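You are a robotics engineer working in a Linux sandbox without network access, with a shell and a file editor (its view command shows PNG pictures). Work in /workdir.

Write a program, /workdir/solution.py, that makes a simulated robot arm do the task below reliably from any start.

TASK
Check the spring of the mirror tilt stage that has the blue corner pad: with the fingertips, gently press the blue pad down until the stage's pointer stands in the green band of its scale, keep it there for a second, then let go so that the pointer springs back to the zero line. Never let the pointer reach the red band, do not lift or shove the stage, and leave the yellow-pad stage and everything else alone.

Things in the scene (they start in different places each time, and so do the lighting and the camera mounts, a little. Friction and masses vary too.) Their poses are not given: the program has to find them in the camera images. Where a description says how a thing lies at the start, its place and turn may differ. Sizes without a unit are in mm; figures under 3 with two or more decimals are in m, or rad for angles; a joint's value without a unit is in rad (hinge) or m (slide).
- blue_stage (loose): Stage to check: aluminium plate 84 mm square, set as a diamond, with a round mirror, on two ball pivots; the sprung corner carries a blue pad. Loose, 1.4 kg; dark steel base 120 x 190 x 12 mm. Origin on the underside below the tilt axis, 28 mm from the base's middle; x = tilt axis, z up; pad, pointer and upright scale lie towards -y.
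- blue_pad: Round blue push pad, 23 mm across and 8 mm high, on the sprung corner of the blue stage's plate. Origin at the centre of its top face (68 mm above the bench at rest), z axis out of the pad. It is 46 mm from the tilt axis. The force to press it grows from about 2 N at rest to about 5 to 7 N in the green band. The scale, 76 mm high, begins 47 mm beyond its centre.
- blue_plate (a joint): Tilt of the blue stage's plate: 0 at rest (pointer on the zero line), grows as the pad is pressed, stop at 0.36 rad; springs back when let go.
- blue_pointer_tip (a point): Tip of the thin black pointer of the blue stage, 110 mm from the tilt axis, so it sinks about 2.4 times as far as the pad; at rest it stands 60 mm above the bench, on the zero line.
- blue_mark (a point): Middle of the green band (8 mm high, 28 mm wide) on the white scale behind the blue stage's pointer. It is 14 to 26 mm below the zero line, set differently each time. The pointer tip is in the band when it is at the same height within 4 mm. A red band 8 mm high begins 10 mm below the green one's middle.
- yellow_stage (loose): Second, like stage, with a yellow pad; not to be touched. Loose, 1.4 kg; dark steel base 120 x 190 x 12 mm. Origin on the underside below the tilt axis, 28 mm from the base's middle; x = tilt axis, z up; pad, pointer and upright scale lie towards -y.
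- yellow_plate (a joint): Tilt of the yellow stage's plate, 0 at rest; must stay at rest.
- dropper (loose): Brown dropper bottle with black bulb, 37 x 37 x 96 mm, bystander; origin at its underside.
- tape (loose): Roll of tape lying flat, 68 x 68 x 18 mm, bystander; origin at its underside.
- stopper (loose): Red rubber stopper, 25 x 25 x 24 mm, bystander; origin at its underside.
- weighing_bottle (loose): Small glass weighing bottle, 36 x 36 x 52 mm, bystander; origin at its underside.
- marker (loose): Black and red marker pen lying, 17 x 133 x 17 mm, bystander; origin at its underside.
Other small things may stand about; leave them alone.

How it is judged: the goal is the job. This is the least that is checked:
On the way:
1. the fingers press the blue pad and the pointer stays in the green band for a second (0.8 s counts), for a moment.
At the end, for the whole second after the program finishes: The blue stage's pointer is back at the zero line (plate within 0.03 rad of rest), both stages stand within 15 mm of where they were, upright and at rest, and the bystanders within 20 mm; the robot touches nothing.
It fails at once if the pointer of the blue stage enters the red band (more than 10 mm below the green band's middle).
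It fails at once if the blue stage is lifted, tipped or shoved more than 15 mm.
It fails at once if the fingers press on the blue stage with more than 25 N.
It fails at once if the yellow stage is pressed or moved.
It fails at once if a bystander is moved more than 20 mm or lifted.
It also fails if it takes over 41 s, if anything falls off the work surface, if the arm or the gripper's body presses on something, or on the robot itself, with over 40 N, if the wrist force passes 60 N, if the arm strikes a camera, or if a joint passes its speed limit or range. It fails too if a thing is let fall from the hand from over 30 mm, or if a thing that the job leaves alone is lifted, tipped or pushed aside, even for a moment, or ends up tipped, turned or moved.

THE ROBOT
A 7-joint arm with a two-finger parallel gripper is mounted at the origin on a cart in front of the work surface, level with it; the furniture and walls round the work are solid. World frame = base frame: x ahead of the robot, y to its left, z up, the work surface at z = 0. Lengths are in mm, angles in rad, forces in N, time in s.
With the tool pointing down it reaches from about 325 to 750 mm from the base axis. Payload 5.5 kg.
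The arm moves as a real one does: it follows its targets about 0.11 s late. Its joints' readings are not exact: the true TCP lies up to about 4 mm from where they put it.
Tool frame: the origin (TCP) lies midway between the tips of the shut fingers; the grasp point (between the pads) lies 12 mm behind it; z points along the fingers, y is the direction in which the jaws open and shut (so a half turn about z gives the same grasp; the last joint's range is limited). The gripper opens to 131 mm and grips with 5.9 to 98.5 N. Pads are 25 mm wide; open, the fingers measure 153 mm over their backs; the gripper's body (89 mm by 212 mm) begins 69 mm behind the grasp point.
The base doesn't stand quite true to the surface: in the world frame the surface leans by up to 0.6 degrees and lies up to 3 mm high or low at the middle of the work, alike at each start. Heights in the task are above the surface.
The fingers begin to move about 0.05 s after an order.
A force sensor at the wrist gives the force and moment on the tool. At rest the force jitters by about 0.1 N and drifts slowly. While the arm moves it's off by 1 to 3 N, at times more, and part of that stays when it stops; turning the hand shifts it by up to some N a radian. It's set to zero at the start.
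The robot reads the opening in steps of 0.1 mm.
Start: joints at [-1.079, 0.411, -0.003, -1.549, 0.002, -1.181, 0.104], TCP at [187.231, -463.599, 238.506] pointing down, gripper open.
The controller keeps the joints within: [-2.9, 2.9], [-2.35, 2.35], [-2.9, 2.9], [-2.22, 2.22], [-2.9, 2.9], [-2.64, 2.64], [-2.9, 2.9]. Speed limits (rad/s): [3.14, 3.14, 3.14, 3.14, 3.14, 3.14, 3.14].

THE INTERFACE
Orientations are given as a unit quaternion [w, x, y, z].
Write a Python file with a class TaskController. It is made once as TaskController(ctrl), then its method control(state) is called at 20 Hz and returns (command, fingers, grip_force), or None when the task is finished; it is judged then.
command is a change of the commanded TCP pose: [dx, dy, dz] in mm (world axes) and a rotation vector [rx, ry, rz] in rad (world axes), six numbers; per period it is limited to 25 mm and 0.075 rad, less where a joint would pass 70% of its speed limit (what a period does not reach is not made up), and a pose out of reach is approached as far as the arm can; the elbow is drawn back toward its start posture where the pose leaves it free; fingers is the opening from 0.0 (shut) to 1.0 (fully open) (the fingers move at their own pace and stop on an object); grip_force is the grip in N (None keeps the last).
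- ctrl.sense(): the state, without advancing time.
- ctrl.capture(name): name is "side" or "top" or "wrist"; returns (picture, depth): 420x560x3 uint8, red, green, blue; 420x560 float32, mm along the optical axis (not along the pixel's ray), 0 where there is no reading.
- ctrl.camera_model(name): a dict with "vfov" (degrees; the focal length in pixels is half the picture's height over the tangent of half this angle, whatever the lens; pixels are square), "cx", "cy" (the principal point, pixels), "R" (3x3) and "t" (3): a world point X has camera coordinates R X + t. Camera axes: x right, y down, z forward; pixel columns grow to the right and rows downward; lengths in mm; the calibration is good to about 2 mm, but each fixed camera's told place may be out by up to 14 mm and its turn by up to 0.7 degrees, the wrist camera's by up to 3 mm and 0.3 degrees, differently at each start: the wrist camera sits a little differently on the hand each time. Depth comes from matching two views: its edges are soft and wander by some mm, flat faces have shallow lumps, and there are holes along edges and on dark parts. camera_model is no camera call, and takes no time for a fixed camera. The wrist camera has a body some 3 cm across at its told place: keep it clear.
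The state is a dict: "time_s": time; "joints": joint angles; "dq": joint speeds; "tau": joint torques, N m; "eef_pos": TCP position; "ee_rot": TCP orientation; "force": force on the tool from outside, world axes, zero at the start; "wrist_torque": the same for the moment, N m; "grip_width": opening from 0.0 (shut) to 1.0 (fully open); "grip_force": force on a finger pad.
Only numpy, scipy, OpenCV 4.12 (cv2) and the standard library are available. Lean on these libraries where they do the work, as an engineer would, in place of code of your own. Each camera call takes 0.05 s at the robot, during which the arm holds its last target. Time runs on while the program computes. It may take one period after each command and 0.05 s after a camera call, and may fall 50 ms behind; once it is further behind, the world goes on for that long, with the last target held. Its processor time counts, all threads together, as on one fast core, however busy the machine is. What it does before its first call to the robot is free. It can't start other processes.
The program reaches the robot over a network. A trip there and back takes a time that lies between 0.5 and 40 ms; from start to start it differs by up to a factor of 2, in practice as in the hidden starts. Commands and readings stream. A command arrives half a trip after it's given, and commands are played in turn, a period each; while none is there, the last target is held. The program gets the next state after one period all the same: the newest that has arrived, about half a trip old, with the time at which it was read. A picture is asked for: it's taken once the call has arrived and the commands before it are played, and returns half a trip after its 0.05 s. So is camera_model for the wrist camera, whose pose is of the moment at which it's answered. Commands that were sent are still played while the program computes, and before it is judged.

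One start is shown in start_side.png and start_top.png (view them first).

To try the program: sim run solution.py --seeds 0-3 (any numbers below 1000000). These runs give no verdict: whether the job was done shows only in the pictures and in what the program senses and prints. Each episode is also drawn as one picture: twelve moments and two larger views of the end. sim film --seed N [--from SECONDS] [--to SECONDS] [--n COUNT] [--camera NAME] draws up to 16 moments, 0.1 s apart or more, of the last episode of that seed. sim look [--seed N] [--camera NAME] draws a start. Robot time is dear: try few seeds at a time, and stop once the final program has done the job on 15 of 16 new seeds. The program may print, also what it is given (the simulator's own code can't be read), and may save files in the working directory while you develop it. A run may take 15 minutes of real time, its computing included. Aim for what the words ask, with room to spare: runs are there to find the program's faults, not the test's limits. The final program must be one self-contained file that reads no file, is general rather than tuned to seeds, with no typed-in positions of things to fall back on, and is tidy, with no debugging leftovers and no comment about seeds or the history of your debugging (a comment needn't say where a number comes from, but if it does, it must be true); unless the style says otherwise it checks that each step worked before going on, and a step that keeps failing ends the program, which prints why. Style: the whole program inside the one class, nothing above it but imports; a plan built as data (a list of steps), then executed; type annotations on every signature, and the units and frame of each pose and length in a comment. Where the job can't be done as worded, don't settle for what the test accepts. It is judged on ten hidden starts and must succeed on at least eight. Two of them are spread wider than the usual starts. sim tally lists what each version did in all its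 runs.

View /workdir/start_side.png

View /workdir/start_top.png

```bash
cd /workdir; ls -la; sim --help; sim run --help; sim look --help; sim film --help; python3 -c "import numpy, scipy, cv2; print(cv2.__version__)"; nproc
```

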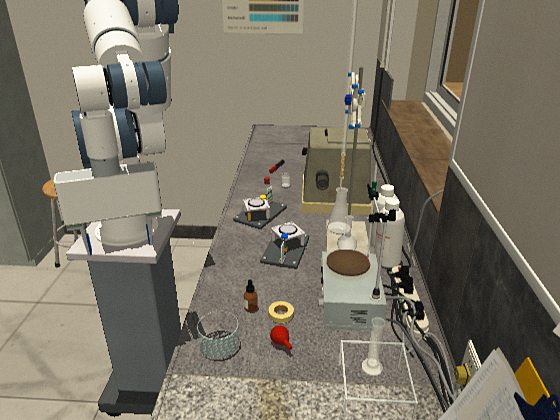

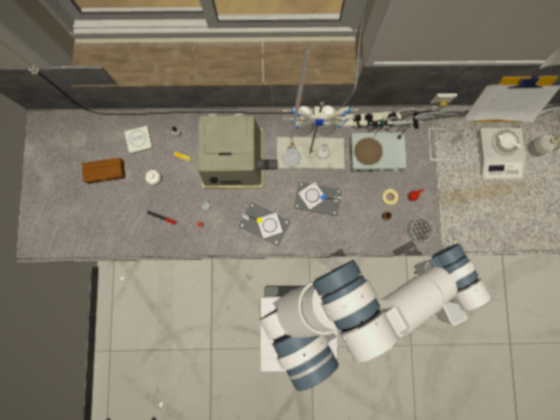

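```text
total 728
drwxr-xr-x  3 agent agent   4096 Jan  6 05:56 .
drwxr-xr-x 23 root  root    4096 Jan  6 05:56 ..
drwxr-xr-x  2 agent agent   4096 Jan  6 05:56 pics
-rw-r--r--  1 agent agent 450693 Jan  1  1970 start_side.png
-rw-r--r--  1 agent agent 274602 Jan  1  1970 start_top.png
usage: sim [-h] {run,look,film,tally} ...

positional arguments:
  {run,look,film,tally}

options:
  -h, --help            show this help message and exit
usage: sim run [-h] [--seeds SEEDS] [--film] program

positional arguments:
  program

options:
  -h, --help     show this help message and exit
  --seeds SEEDS
  --film
usage: sim look [-h] [--seed SEED] [--camera CAMERA]

options:
  -h, --help       show this help message and exit
  --seed SEED
  --camera CAMERA
usage: sim film [-h] [--seed SEED] [--from START] [--to STOP] [--n N]
                [--camera CAMERA]

options:
  -h, --help       show this help message and exit
  --seed SEED
  --from START
  --to STOP
  --n N
  --camera CAMERA
4.12.0
4
```

```bash
cd /workdir; for s in 1 2 3; do sim look --seed $s; done; sim look --seed 1 --camera wrist; ls pics; sim tally
```

```text
picture: /workdir/pics/look_1.png
picture: /workdir/pics/look_2.png
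picture: /workdir/pics/look_3.png
picture: /workdir/pics/look_4.png
look_1.png
look_2.png
look_3.png
look_4.png
no runs yet
```

View /workdir/pics/look_1.png

View /workdir/pics/look_2.png

View /workdir/pics/look_3.png

View /workdir/pics/look_4.png

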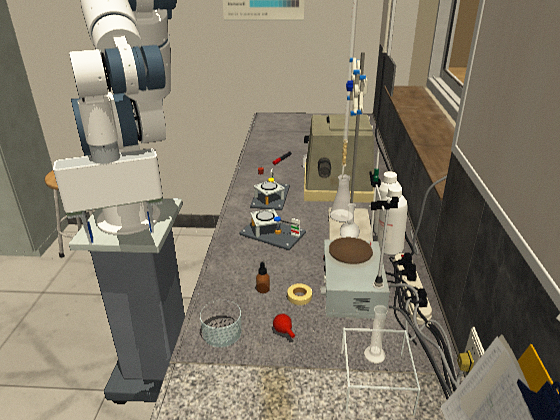

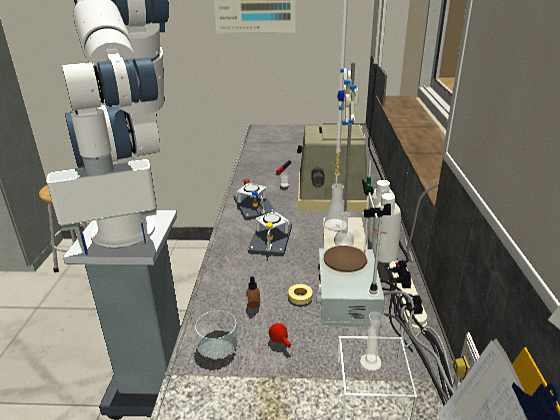

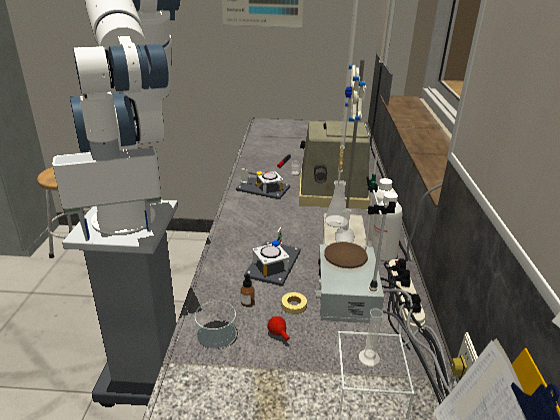

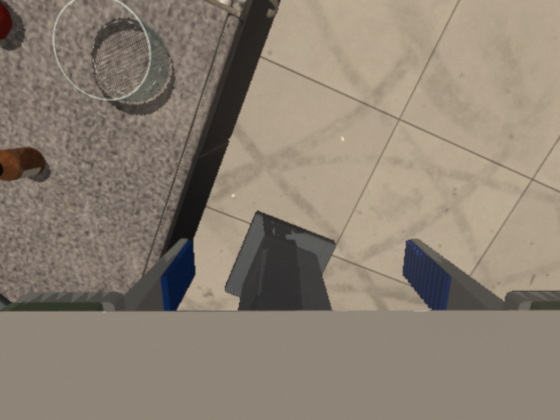

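```bash
cd /workdir; mkdir -p dev; cat > dev/probe1.py <<'E'
import numpy as np, pickle, time
from scipy.spatial.transform import Rotation as Ro
class TaskController:
    def __init__(s, ctrl):
        s.c=ctrl; s.n=0
    def control(s, st):
        d={'st':st}
        for n in ('top','side','wrist'):
            d[n]=(s.c.capture(n), s.c.camera_model(n))
            print(n, d[n][1])
        print(st)
        pickle.dump(d,open('/workdir/dev/p1_%d.pkl'%int(time.time()*1000),'wb'))
        return None
E
sim run dev/probe1.py --seeds 1-4; ls dev
```

```text
seed 1: ran (1.58 s, 0.12 s of it while the program computed)
  peaks (forces smoothed over 0.04 s; joint_speed as a share of its limit): {'wrist_N': 0.3, 'joint_speed': 0.0}
  printed:
    top {'vfov': 53.18539703751504, 'cx': 288.4449609544257, 'cy': 206.73413411710717, 'R': array([[-0.01887222, -0.99978881, -0.00813491],
           [-0.99155149,  0.01975984, -0.12819982],
           [ 0.12833349,  0.00564677, -0.99171499]]), 't': array([  60.80143769,  513.89275828, 1749.93589918])}
    side {'vfov': 49.27031117059694, 'cx': 278.42430108682817, 'cy': 204.96697538035912, 'R': array([[ 0.99821457,  0.05889146, -0.00997289],
           [ 0.0204689 , -0.49413358, -0.869145  ],
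           [-0.05611316,  0.86738907, -0.49445678]]), 't': array([-535.66512911,   38.88635226, 1623.47122783])}
    wrist {'vfov': 67.55386705375733, 'cx': 278.1452696512812, 'cy': 207.03354650163442, 'R': array([[-0.92680609, -0.37553786, -0.00133759],
           [-0.36100582,  0.88994921,  0.27868477],
           [-0.1034663 ,  0.25876962, -0.9603817 ]]), 't': array([ 15.49304895, 444.38393565, 563.0062932 ])}
    {'time_s': 0.0, 'joints': array([-1.07927615,  0.41815214, -0.00205804, -1.54928926,  0.00277939,
           -1.18105972,  0.10389139]), 'dq': array([-0.00241519, -0.00143636,  0.00224042,  0.00240622,  0.00126602,
            0.0011926 ,  0.00162492]), 'tau': array([-3.24414236e-01, -5.72100239e+01, -5.10074735e+00,  2.98501784e+01,
           -1.89692304e+00, -4.52452574e-02,  1.20090889e-02]), 'eef_pos': array([ 187.95026894, -462.41957468,  234.9108381 ]), 'ee_rot': array([-0.00238566,  0.82923018, -0.55889591, -0.00264303]), 'force': array([0., 0., 0.]), 'wrist_torque': array([ 0.00259463, -0.0059364 ,  0.00175634]), 'grip_force': 0.0, 'grip_width': 1.0000305110602594}
seed 2: ran (1.54 s, 0.08 s of it while the program computed)
  peaks (forces smoothed over 0.04 s; joint_speed as a share of its limit): {'wrist_N': 0.3, 'joint_speed': 0.0}
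  printed:
    top {'vfov': 53.18539703751504, 'cx': 288.4449609544257, 'cy': 206.73413411710717, 'R': array([[-0.03039608, -0.99944717, -0.01346964],
           [-0.98858891,  0.03204954, -0.14718962],
           [ 0.14753994,  0.00884195, -0.98901657]]), 't': array([  62.48600077,  545.94242809, 1777.8791359 ])}
    side {'vfov': 49.27031117059694, 'cx': 278.42430108682817, 'cy': 204.96697538035912, 'R': array([[ 0.99870379,  0.05047581, -0.00655217],
           [ 0.01760559, -0.46335062, -0.88600014],
           [-0.04775752,  0.88473634, -0.46363868]]), 't': array([-557.54750799,   93.21048105, 1615.01290193])}
    wrist {'vfov': 67.55386705375733, 'cx': 278.1452696512812, 'cy': 207.03354650163442, 'R': array([[-0.92682665, -0.3754872 , -0.00131106],
           [-0.36095833,  0.88999179,  0.27861028],
           [-0.10344776,  0.25869668, -0.96040335]]), 't': array([ 15.47928662, 444.42051701, 563.01219884])}
    {'time_s': 0.0, 'joints': array([-1.079254  ,  0.4181527 , -0.00204745, -1.54927441,  0.00276148,
           -1.18104652,  0.10390236]), 'dq': array([ 0.00160092, -0.00035158,  0.00093426, -0.00192797,  0.00093039,
           -0.00019468,  0.00078448]), 'tau': array([-3.26450487e-01, -5.72222855e+01, -5.12071259e+00,  2.98341310e+01,
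           -1.90516288e+00, -4.94692150e-02, -2.23101568e-03]), 'eef_pos': array([ 187.96658324, -462.4290282 ,  234.91574192]), 'ee_rot': array([-0.00237376,  0.82923797, -0.55888444, -0.00263382]), 'force': array([0., 0., 0.]), 'wrist_torque': array([ 0.00065345,  0.00340909, -0.00185672]), 'grip_force': 0.0, 'grip_width': 1.0000305110602594}
seed 3: ran (1.53 s, 0.07 s of it while the program computed)
  peaks (forces smoothed over 0.04 s; joint_speed as a share of its limit): {'wrist_N': 0.3, 'joint_speed': 0.0}
  printed:
    top {'vfov': 53.18539703751504, 'cx': 288.4449609544257, 'cy': 206.73413411710717, 'R': array([[-0.01209135, -0.99992315, -0.00273829],
           [-0.99098489,  0.01234859, -0.13340338],
           [ 0.13342694,  0.00110057, -0.99105804]]), 't': array([  37.90332454,  535.13677456, 1777.21889312])}
    side {'vfov': 49.27031117059694, 'cx': 278.42430108682817, 'cy': 204.96697538035912, 'R': array([[ 0.99815072,  0.05324528,  0.0293271 ],
           [ 0.05151395, -0.48479183, -0.87311121],
           [-0.03227151,  0.87300734, -0.48663819]]), 't': array([-557.52834124,   32.13892711, 1605.56632267])}
    wrist {'vfov': 67.55386705375733, 'cx': 278.1452696512812, 'cy': 207.03354650163442, 'R': array([[-0.9268278 , -0.37548438, -0.00130868],
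           [-0.3609562 ,  0.88999614,  0.27859916],
           [-0.10344492,  0.25868582, -0.96040658]]), 't': array([ 15.4767119 , 444.42414805, 563.01546417])}
    {'time_s': 0.0, 'joints': array([-1.07926996,  0.41814974, -0.00206389, -1.54927628,  0.00280153,
           -1.18106839,  0.10390755]), 'dq': array([ 0.00018172,  0.00018502, -0.00123164, -0.00129494, -0.00038684,
           -0.00252544,  0.00042992]), 'tau': array([-3.12888191e-01, -5.72165810e+01, -5.11373830e+00,  2.98219313e+01,
           -1.90551018e+00, -4.17156429e-02,  1.47970519e-02]), 'eef_pos': array([ 187.95850339, -462.41799159,  234.91510395]), 'ee_rot': array([-0.00239206,  0.82922354, -0.55890577, -0.00263584]), 'force': array([0., 0., 0.]), 'wrist_torque': array([-0.00172684, -0.00240062, -0.00367097]), 'grip_force': 0.0, 'grip_width': 1.0000305110602594}
seed 4: ran (1.45 s)
  peaks (forces smoothed over 0.04 s; joint_speed as a share of its limit): {'wrist_N': 0.3, 'joint_speed': 0.0}
  printed:
    top {'vfov': 53.18539703751504, 'cx': 288.4449609544257, 'cy': 206.73413411710717, 'R': array([[-0.03793968, -0.99927326, -0.00367785],
           [-0.98841943,  0.03806823, -0.14689397],
           [ 0.14692723, -0.00193786, -0.98914541]]), 't': array([  55.40397679,  548.83658421, 1732.89736022])}
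    side {'vfov': 49.27031117059694, 'cx': 278.42430108682817, 'cy': 204.96697538035912, 'R': array([[ 0.99785035,  0.06266297,  0.01918402],
           [ 0.04670088, -0.47457372, -0.878976  ],
           [-0.04597501,  0.87798242, -0.47647997]]), 't': array([-543.14385239,   57.69474609, 1617.7122181 ])}
    wrist {'vfov': 67.55386705375733, 'cx': 278.1452696512812, 'cy': 207.03354650163442, 'R': array([[-0.92677896, -0.37560469, -0.00136813],
           [-0.36107198,  0.88990519,  0.27873963],
           [-0.1034784 ,  0.25882402, -0.96036574]]), 't': array([ 15.50995581, 444.35957208, 562.99999426])}
    {'time_s': 0.0, 'joints': array([-1.07927227,  0.41815283, -0.0020521 , -1.54926309,  0.00278282,
           -1.18106951,  0.10387184]), 'dq': array([-0.00088003, -0.00252742, -0.00194329,  0.00069537,  0.00065592,
           -0.00141578,  0.00042287]), 'tau': array([-3.21656580e-01, -5.72330965e+01, -5.11861990e+00,  2.98365808e+01,
           -1.91158710e+00, -3.18831043e-02, -5.46709540e-03]), 'eef_pos': array([ 187.96075669, -462.42619566,  234.91823475]), 'ee_rot': array([-0.00238447,  0.82923791, -0.55888448, -0.00263478]), 'force': array([0., 0., 0.]), 'wrist_torque': array([ 0.00681852, -0.00489734,  0.00732231]), 'grip_force': 0.0, 'grip_width': 1.0000305110602594}
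4 run
p1_1799215201183.pkl
p1_1799215201247.pkl
p1_1799215201399.pkl
p1_1799215203805.pkl
probe1.py
```

```bash
cd /workdir; cat > dev/v1.py <<'E'
import numpy as np, pickle, glob, cv2
from scipy.spatial.transform import Rotation as Ro
np.set_printoptions(precision=3,suppress=True)
rows=[]
def cloud(dep,m):
    f=210/np.tan(np.radians(m['vfov']/2)); v,u=np.mgrid[:420,:560]
    P=np.dstack([(u-m['cx'])/f*dep,(v-m['cy'])/f*dep,dep])
    return (P-m['t'])@m['R']
for fn in sorted(glob.glob('dev/p1_*.pkl')):
    d=pickle.load(open(fn,'rb'))
    st=d['st'];q=st['ee_rot'];R=Ro.from_quat(q[[1,2,3,0]]).as_matrix()
    m=d['wrist'][1]; c=-m['R'].T@m['t']
    print(R.T@(c-st['eef_pos']), (R.T@m['R'].T).round(3).tolist())
    (im,dep),m=d['top'];P=cloud(dep,m)
    print(-m['R'].T@m['t'])
    z=cv2.applyColorMap(np.clip((P[...,2]+20)/200*255,0,255).astype('uint8'),cv2.COLORMAP_TURBO);z[dep==0]=0
    a=np.hstack([im[...,::-1][130:270,190:390],z[130:270,190:390]])
    (im,dep),m=d['side'];P=cloud(dep,m)
    z=cv2.applyColorMap(np.clip((P[...,2]+20)/200*255,0,255).astype('uint8'),cv2.COLORMAP_TURBO);z[dep==0]=0
    b=np.hstack([im[...,::-1][150:290,220:340],z[150:290,220:340]])
    rows.append(np.hstack([a,b]))
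cv2.imwrite('dev/o.png',cv2.resize(np.vstack(rows),None,fx=3,fy=3,interpolation=cv2.INTER_CUBIC))
E
python3 dev/v1.py
```

View /workdir/dev/o.png

```text
[  83.23   -14.556 -182.578] [[0.0, -0.962, -0.272], [1.0, 0.0, -0.0], [0.0, -0.272, 0.962]]
[ 279.304   29.234 1839.551]
[  83.235  -14.606 -182.545] [[0.0, -0.962, -0.272], [1.0, 0.0, -0.0], [0.0, -0.272, 0.962]]
[ 286.123   40.753 1801.813]
[  83.238  -14.565 -182.589] [[0.0, -0.962, -0.272], [1.0, 0.0, -0.0], [0.0, -0.272, 0.962]]
[ 293.642   29.336 1832.82 ]
[  83.226  -14.644 -182.504] [[0.0, -0.962, -0.272], [1.0, 0.0, -0.0], [0.0, -0.272, 0.962]]
[ 289.973   37.829 1794.912]
```

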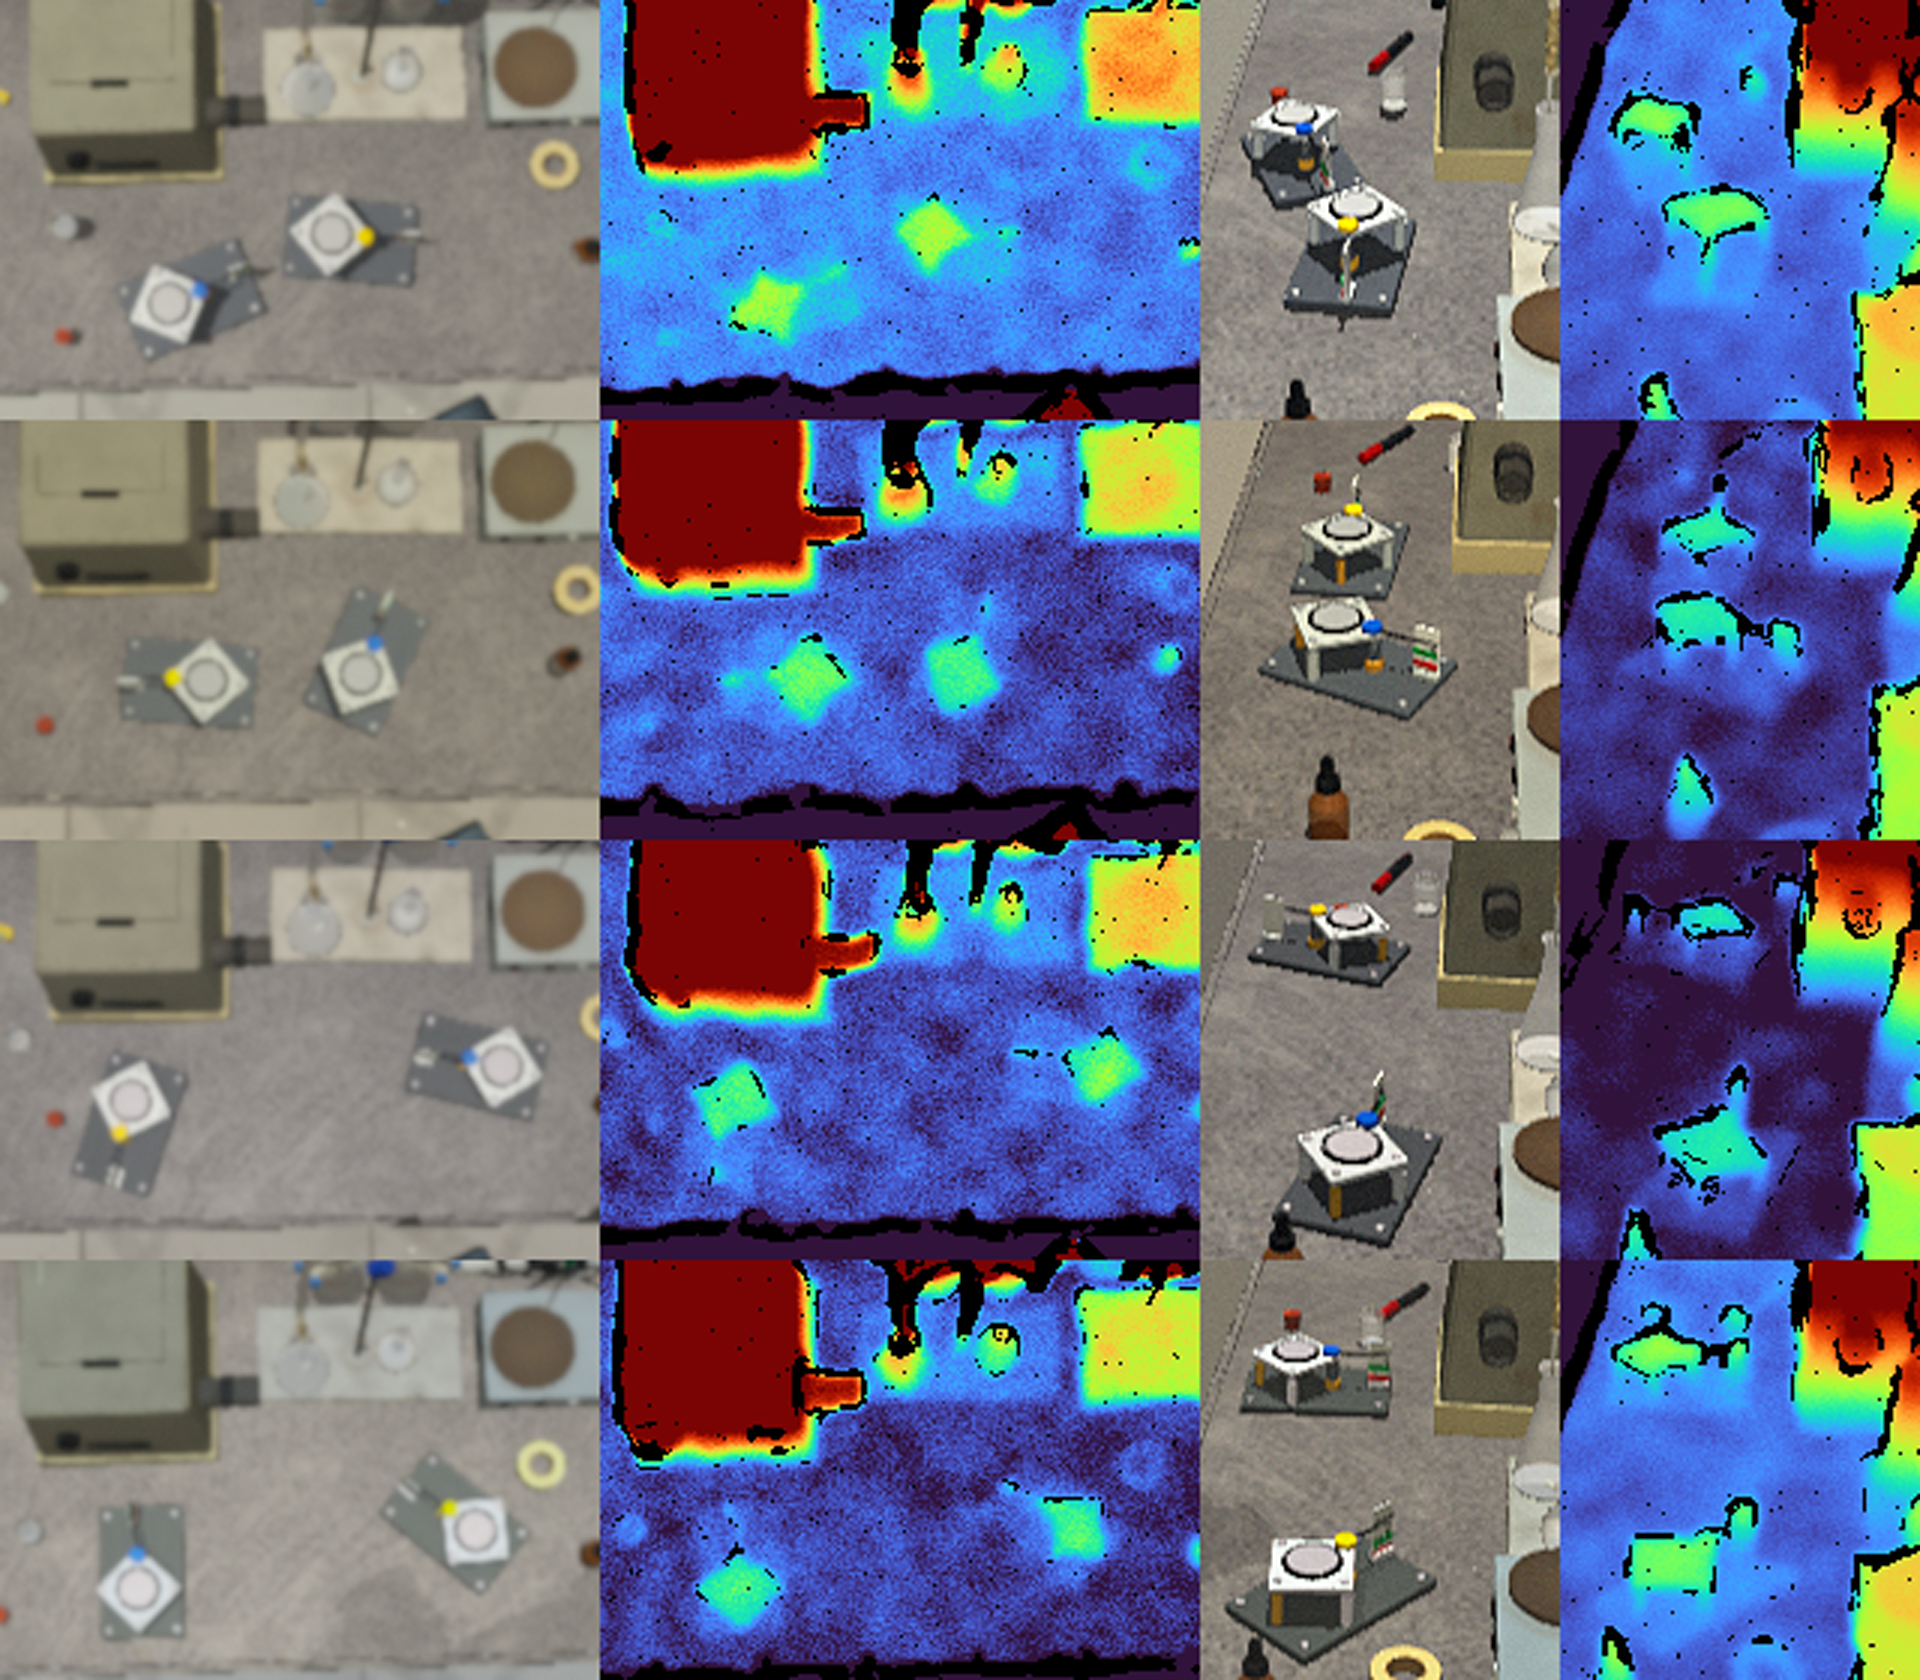

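```bash
cd /workdir; for s in $(seq 10 33); do sim look --seed $s --camera top; done >/dev/null; ls pics | head -40; cat > dev/v2.py <<'E'
import cv2,numpy as np
ims=[cv2.imread('pics/look_%d.png'%i) for i in range(5,29)]
print(ims[0].shape)
t=[cv2.resize(i[120:270,180:400],None,fx=2,fy=2,interpolation=cv2.INTER_CUBIC) for i in ims]
cv2.imwrite('dev/o.png',np.vstack([np.hstack(t[i:i+4]) for i in range(0,24,4)]))
import pickle,glob
exec(open('dev/v1.py').read().split('for fn')[0])
import matplotlib
E
python3 dev/v2.py; cat > dev/v3.py <<'E'
exec(open('dev/v1.py').read().split('for fn')[0])
d=pickle.load(open(sorted(glob.glob('dev/p1_*.pkl'))[1],'rb'))
out=[]
for n in ('top','side'):
    (im,dep),m=d[n];P=cloud(dep,m)[dep>0]
    H=np.full((140,200),-50.)
    i=((1000-P[:,0])/7).astype(int);j=((700-P[:,1])/7).astype(int);ok=(i>=0)&(i<140)&(j>=0)&(j<200)
    np.maximum.at(H,(i[ok],j[ok]),P[ok,2])
    z=cv2.applyColorMap(np.clip((H+50)/500*255,0,255).astype('uint8'),cv2.COLORMAP_TURBO)
    z=cv2.resize(z,None,fx=5,fy=5,interpolation=cv2.INTER_NEAREST)
    for x in range(100,1000,100):
        cv2.putText(z,str(x),(0,int((1000-x)/7*5)),0,.5,(255,255,255));cv2.line(z,(0,int((1000-x)/7*5)),(1000,int((1000-x)/7*5)),(128,128,128))
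    for y in range(-600,700,100):
        cv2.putText(z,str(y),(int((700-y)/7*5),15),0,.5,(255,255,255))
    out.append(z)
    if n=='top': 
        np.set_printoptions(linewidth=250);print(H[20:70:2,55:150:3].astype(int))
cv2.imwrite('dev/o2.png',np.hstack(out))
E
python3 dev/v3.py
```

View /workdir/dev/o.png

View /workdir/dev/o2.png

```text
look_1.png
look_10.png
look_11.png
look_12.png
look_13.png
look_14.png
look_15.png
look_16.png
look_17.png
look_18.png
look_19.png
look_2.png
look_20.png
look_21.png
look_22.png
look_23.png
look_24.png
look_25.png
look_26.png
look_27.png
look_28.png
look_3.png
look_4.png
look_5.png
look_6.png
look_7.png
look_8.png
look_9.png
(420, 560, 3)
[[-50 -50 -50 -50 -50 -50 -50 -50  -6   2   2   4 -50 -50 -50 -50 -50  87 -50 239 -50 -50 -50 -50  -5 157   6   9 -50  19  34 -50]
 [-50 -50 -50 259 248 -50 232  24   0   3   5   9 290 -50 -50  41  78   8 -50  68 -50  47   1   3   6 178 -50  33  34  46 -50 -50]
 [-50 264 -50 271 273 271 247  44   1 -13  12  17 -50 -50 -50 104  15 -50 393  23 145 345  18  12  13  -2  51  47 -50  78 -50 -50]
 [279 277 279 286 275 272 254  51  -3  -7  14  21 -50 -50  32  12  12 251  40  21  20  21  26  23  18  14  78  86  89  83 122 166]
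 [276 276 277 276 276 266 273  48   0  -2   9  29 -50 -50  33  15  19 101  66  27  38  32  30  25  12  19  85  95 274 279 107  94]
 [280 285 282 279 279 270 265  18   6  -4   9  24 -50 -50 -50  18 320 470  30  46 -50  32  32  33   8  15  91 105 293 311 100  85]
 [278 283 277 275 275 271 262   9  -2   5   7  20 -50 -50 -50  20  26 495  28  73 471 488  21  35   7  12  93 106 102 103  96  89]
 [284 276 273 275 275 273 265   0  -2  -3  -1  34  73 443 670  28  20 526  45  88 496  39  17  21   9  11  98  98 101 103 104  95]
 [283 277 272 270 277 276 258  21   0  -4 -10  29  92 478 723 521 500 513 496 508 536  16  16   6  15   0  92 102 103 105 106 103]
 [278 279 276 269 273 272 266  33 -50 -50 -50  40 110 107 115 -50  20 510  15  69  63  13  15  19  12   4 100  95 103 115 114 103]
 [275 271 280 273 267 270 259 -50 -50 -50 -50  32 121 133 111  40  21  19  24  17  20  20  13  15  12  15 107 105 108 109 107 104]
 [273 277 272 282 281 268 263 -50 -50 -50 -50  13  69  93  63   9  10  20  17  22  18   4   5  11  10  16  98 110 106 107 107  92]
 [273 279 276 276 282 267 263 -50 -50 -50 136   1   7  19   1   5  10   8   7  12   2   5  -1  -2   1  15  94 104 108 100  93  81]
 [263 262 264 273 266 271 263 185 170 168 169   1   4  -2   0   6  -6  -1   3  -2   1   1  -4  -8  -4   0  94  94 101  82  87  79]
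 [264 263 271 270 265 274 261 179 186 170 159  -9 -11   0  11   4   4   0   2   1  -1  -8  -5  -8   0 -16 -17  -9  -1   0  -2  -7]
 [267 263 266 267 267 269 260  75   0  -8   0  -1  -3  10   9  13   1  -1  -2  -2  -1  -8  -4  -7  -4 -14 -17  -4   0   1   2  -2]
 [267 257 255 264 263 266 260  72   4   0   4   2  -8   6   8   9   1  -2   0   2  -1   0  -8  -6  -7  -7 -18 -13  -2   6  20  19]
 [234 247 246 230 235 220 202  70   5   8  -1   2   2   1   4   8   7  -4  -3   2   6   1 -10   1  -7  -9  -6   2   2  10  14  20]
 [117 135  90  68  68  83  44  11   4   7   7   6   0   4  -3   5   8   5  -9 -50   3  -2   4  -3  -3  -6  -6  -8   0   5  13   9]
 [ 10   4   8   3  16   2   1  -6  -1   2   5   5  -1   0  -2   0  16   1  11  15   2   0   2  -3  -2   1  -6  -8  -1  -5   5  14]
 [  3   6   1   0   5   0   1   5  10  10   6   5   1   3  -2   6   8  11  18  22  13   2   0   0   1  -3  -5  -1  -4  -7  -8  13]
 [  2   2  14  15   9  10   6  -1   4   8  10   6   5   5   1   4  14   5  16  17  15   7  -2   1  -9  -1 -10   2  -5 -12  -3 -18]
 [  0   5   5  19  18  13  15  16   6   6   2   1   9   0  -1   0  10  14  15  15   7  -4  -9  -5  -4  -9  -4 -10  -3  -8  -5 -10]
 [  2   3   5  20  18  18  41 -50   6   0  13   6   3   0  -5  20  29 -50  35   2  14  -9  -8 -11  -2  -1  -3  -1  -4  -3   0  -6]
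 [  2   4  13  22  19  28  56  57  24  16   8   1   6   3   0  42  49  55  38  11   3  -7  -9 -15  -8  -4 -10 -13  -9  -8   4  16]]
Traceback (most recent call last):
  File "/workdir/dev/v2.py", line 8, in <module>
    import matplotlib
ModuleNotFoundError: No module named 'matplotlib'
```

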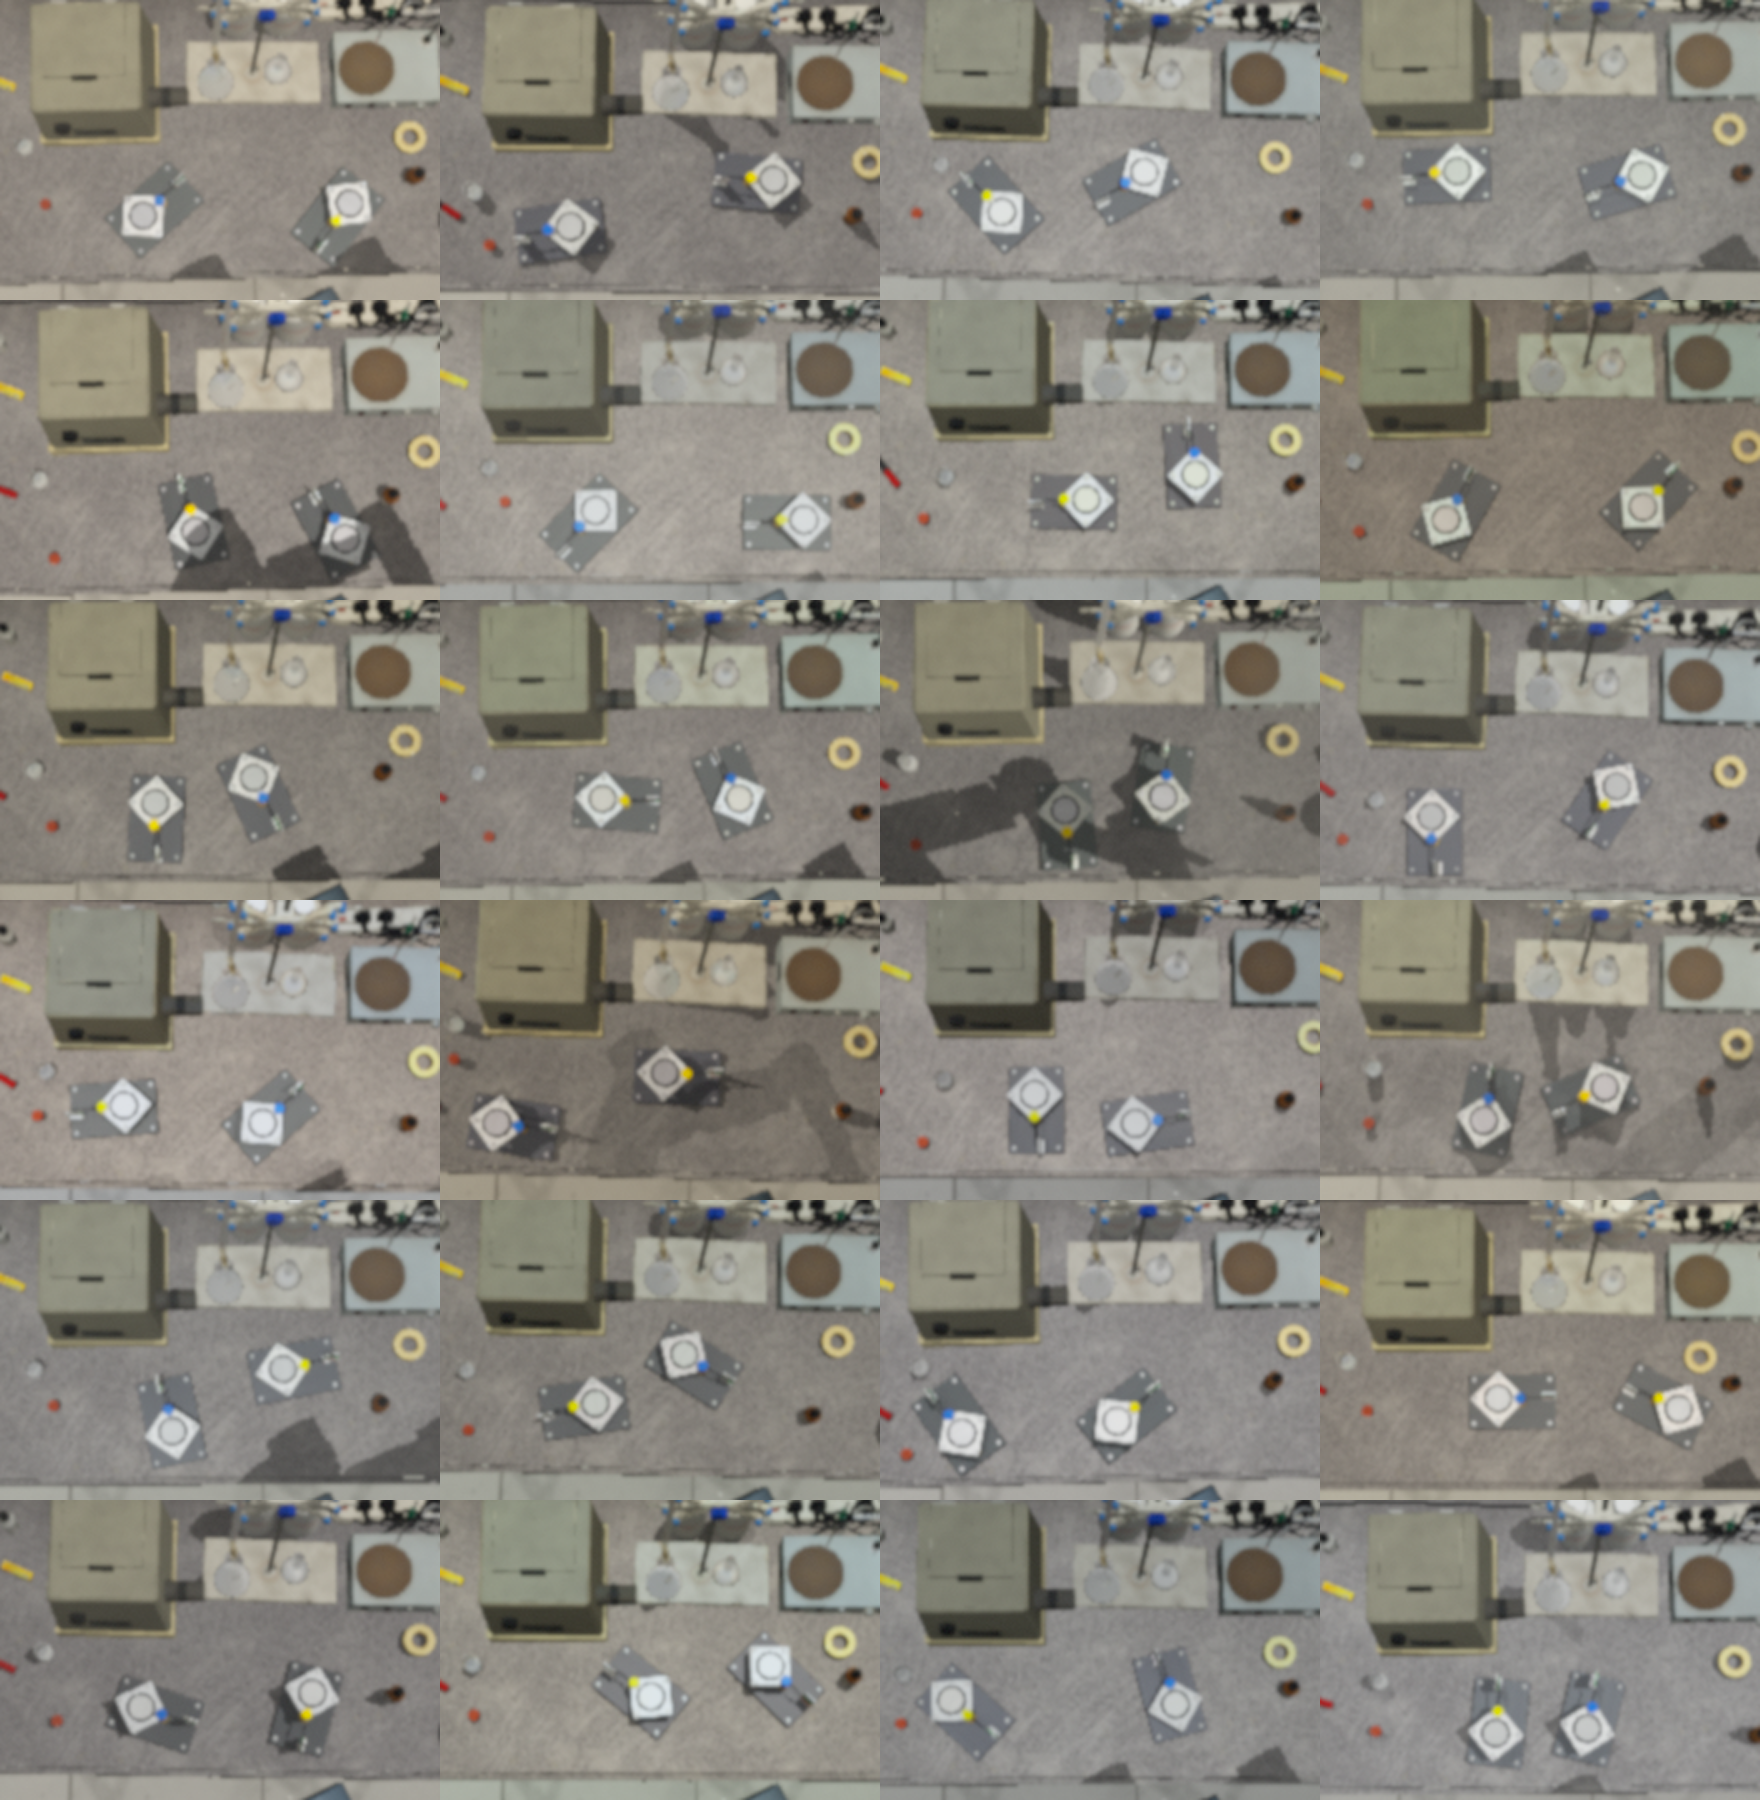

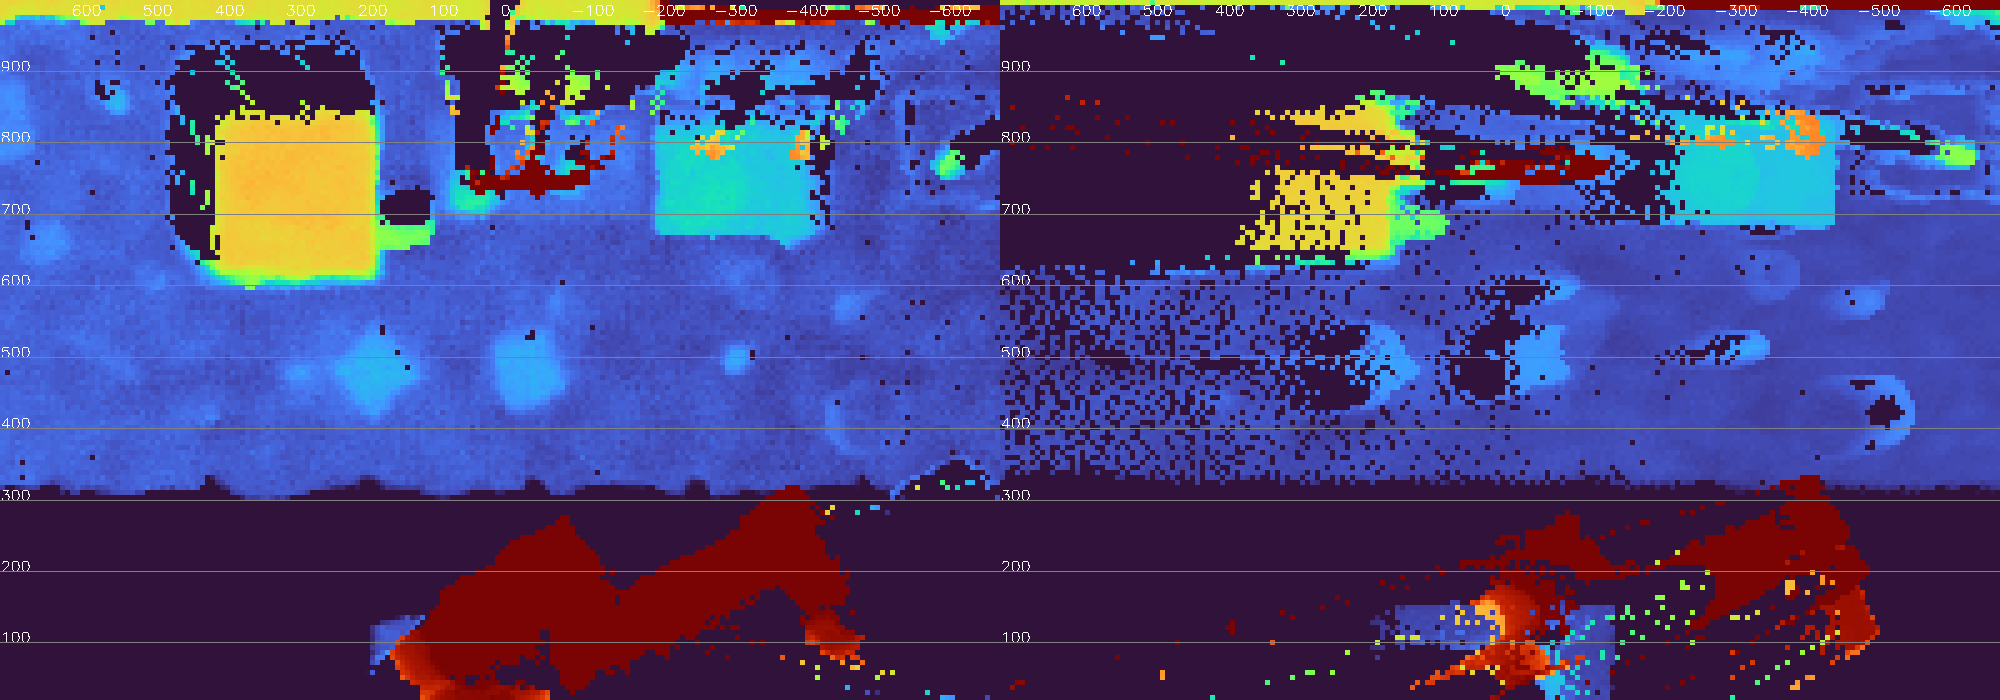

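```bash
cd /workdir; cat > dev/probe2.py <<'E'
import numpy as np, pickle, time, cv2
from scipy.spatial.transform import Rotation as Ro
def cloud(dep,m):
    f=210/np.tan(np.radians(m['vfov']/2)); v,u=np.mgrid[:420,:560]
    P=np.dstack([(u-m['cx'])/f*dep,(v-m['cy'])/f*dep,dep])
    return (P-m['t'])@m['R']
def rot(psi,tilt):
    return Ro.from_euler('ZYX',[psi,tilt,np.pi])
class TaskController:
    def __init__(s, ctrl):
        s.c=ctrl; s.g=s.run(); s.log=[]; s.shots=[]
    def control(s, st):
        s.st=st; s.log.append(st)
        r=next(s.g,None)
        if r is None: pickle.dump((s.log,s.shots),open('/workdir/dev/p2_%d.pkl'%int(s.key),'wb')); return None
        return r,0.0,20
    def move(s,p,psi,tilt,v=250):
        a=s.cur; b=np.r_[p,psi,tilt]
        n=int(max(np.linalg.norm(b[:3]-a[:3])/v,np.abs(b[3:]-a[3:]).max()/0.9)*1.5/0.05)+2
        for i in range(1,n+1):
            u=i/n; c=a+(b-a)*u*u*(3-2*u)
            yield np.r_[c[:3]-s.cur[:3],(rot(*c[3:])*rot(*s.cur[3:]).inv()).as_rotvec()]
            s.cur=c
        for i in range(8): yield np.zeros(6)
        print('at',b.round(2),(s.st['eef_pos']-b[:3]).round(2),s.st['joints'].round(2),s.st['force'].round(2))
    def shot(s,n='wrist'):
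        s.shots.append((s.c.capture(n),s.c.camera_model(n),s.st)); return s.shots[-1]
    def run(s):
        (im,dep),m,_=s.shot('top'); P=cloud(dep,m)
        hsv=cv2.cvtColor(im,cv2.COLOR_RGB2HSV)
        k=(abs(hsv[...,0]-108.)<12)&(hsv[...,1]>110)&(P[...,2]>20)&(P[...,2]<100)&(P[...,0]>330)&(P[...,0]<650)&(abs(P[...,1])<450)
        pad=np.median(P[k],0)
        k=(np.linalg.norm(P[...,:2]-pad[:2],axis=2)<110)&(P[...,2]>35)&(hsv[...,1]<60)&(hsv[...,2]>130)
        c=np.median(P[k],0); print(pad,c); s.key=pad[0]
        u=pad-c;u[2]=0;u/=np.linalg.norm(u); n=np.array([u[1],-u[0],0])
        pad[2]=68
        q=s.st['ee_rot'];R=Ro.from_quat(q[[1,2,3,0]]).as_matrix()
        s.cur=np.r_[s.st['eef_pos'],np.arctan2(R[1,0],R[0,0]),0]
        psi=np.arctan2(n[1],n[0])
        yield from s.move(pad+[0,0,150],psi,0); s.shot()
        yield from s.move(pad+[0,0,40],psi,0); s.shot()
        yield from s.move(pad+[0,0,18],psi,0); s.shot()
        yield from s.move(pad+[0,0,22],psi,0.3); s.shot()
        yield from s.move(pad+[0,0,22],psi,0.6); s.shot()
        yield from s.move(pad+[0,0,40],psi,0.); s.shot('side')
E
sim run dev/probe2.py --seeds 1,3; ls dev
```

```text
seed 1: ran (10.74 s, 0.17 s of it while the program computed)
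  peaks (forces smoothed over 0.04 s; joint_speed as a share of its limit): {'wrist_N': 2.12, 'joint_speed': 0.36}
  printed:
    [523.16181371 -57.41870844  47.08040564] [476.71945507 -35.45671576  54.0661828 ]
    at [523.16 -57.42 218.    -2.01   0.  ] [-0.74 -1.25  3.7 ] [-0.04  0.47  0.04 -1.51 -0.02 -1.17  2.02] [-0.48 -0.03 -0.06]
    at [523.16 -57.42 108.    -2.01   0.  ] [-0.33 -1.    3.47] [-0.02  0.6   0.02 -1.64 -0.01 -0.9   2.01] [-0.78 -0.36  0.32]
    at [523.16 -57.42  86.    -2.01   0.  ] [-1.77 -1.13  2.66] [-0.02  0.64  0.01 -1.66 -0.01 -0.85  2.01] [-0.62 -0.12  0.57]
    at [ 5.2316e+02 -5.7420e+01  9.0000e+01 -2.0100e+00  3.0000e-01] [-0.57 -1.48  3.01] [-0.34  0.57  0.16 -1.73  0.29 -0.79  1.6 ] [-1.14 -0.39  0.31]
    at [523.16 -57.42  90.    -2.01   0.6 ] [-0.74  1.5   4.38] [-0.66  0.62  0.3  -1.75  0.58 -0.86  1.19] [-0.57 -0.73  0.11]
    at [523.16 -57.42 108.    -2.01   0.  ] [-0.93 -0.4   3.59] [ 0.    0.62 -0.02 -1.62  0.02 -0.9   1.99] [-0.61 -0.03  0.04]
seed 3: stopped at 6.67 s: the arm or the gripper's body pressed on something with over 40 N (arm wrist1 on burette_stand_c1) (6.67 s, 0.3 s of it while the program computed)
  peaks (forces smoothed over 0.04 s; joint_speed as a share of its limit): {'wrist_N': 8.12, 'joint_speed': 0.41}
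  printed:
    [ 553.62635514 -216.51831252   45.31123971] [ 532.28523017 -261.59212264   59.20499151]
    at [ 5.5363e+02 -2.1652e+02  2.1800e+02 -4.4000e-01  0.0000e+00] [-0.53 -1.56  3.82] [-0.43  0.56  0.24 -1.33 -0.14 -1.26  0.26] [-0.59 -0.2  -0.21]
    at [ 5.5363e+02 -2.1652e+02  1.0800e+02 -4.4000e-01  0.0000e+00] [-1.1  -1.09  4.04] [-0.38  0.69  0.16 -1.45 -0.12 -1.01  0.25] [-0.37 -0.05  0.18]
    at [ 5.5363e+02 -2.1652e+02  8.6000e+01 -4.4000e-01  0.0000e+00] [-2.03 -0.75  2.51] [-0.37  0.72  0.14 -1.46 -0.11 -0.96  0.24] [ 0.07 -0.21  0.13]
    at [ 5.5363e+02 -2.1652e+02  9.0000e+01 -4.4000e-01  3.0000e-01] [-1.14 -0.39  2.74] [-0.44  0.95  0.3  -1.   -0.18 -1.51  0.25] [-0.15  0.07  0.03]
seed 1 drawn, picture: /workdir/pics/film_6_1.png
seed 3 drawn, picture: /workdir/pics/film_6_3.png
2 run
o.png
o2.png
p1_1799215201183.pkl
p1_1799215201247.pkl
p1_1799215201399.pkl
p1_1799215203805.pkl
p2_523.pkl
probe1.py
probe2.py
v1.py
v2.py
v3.py
```

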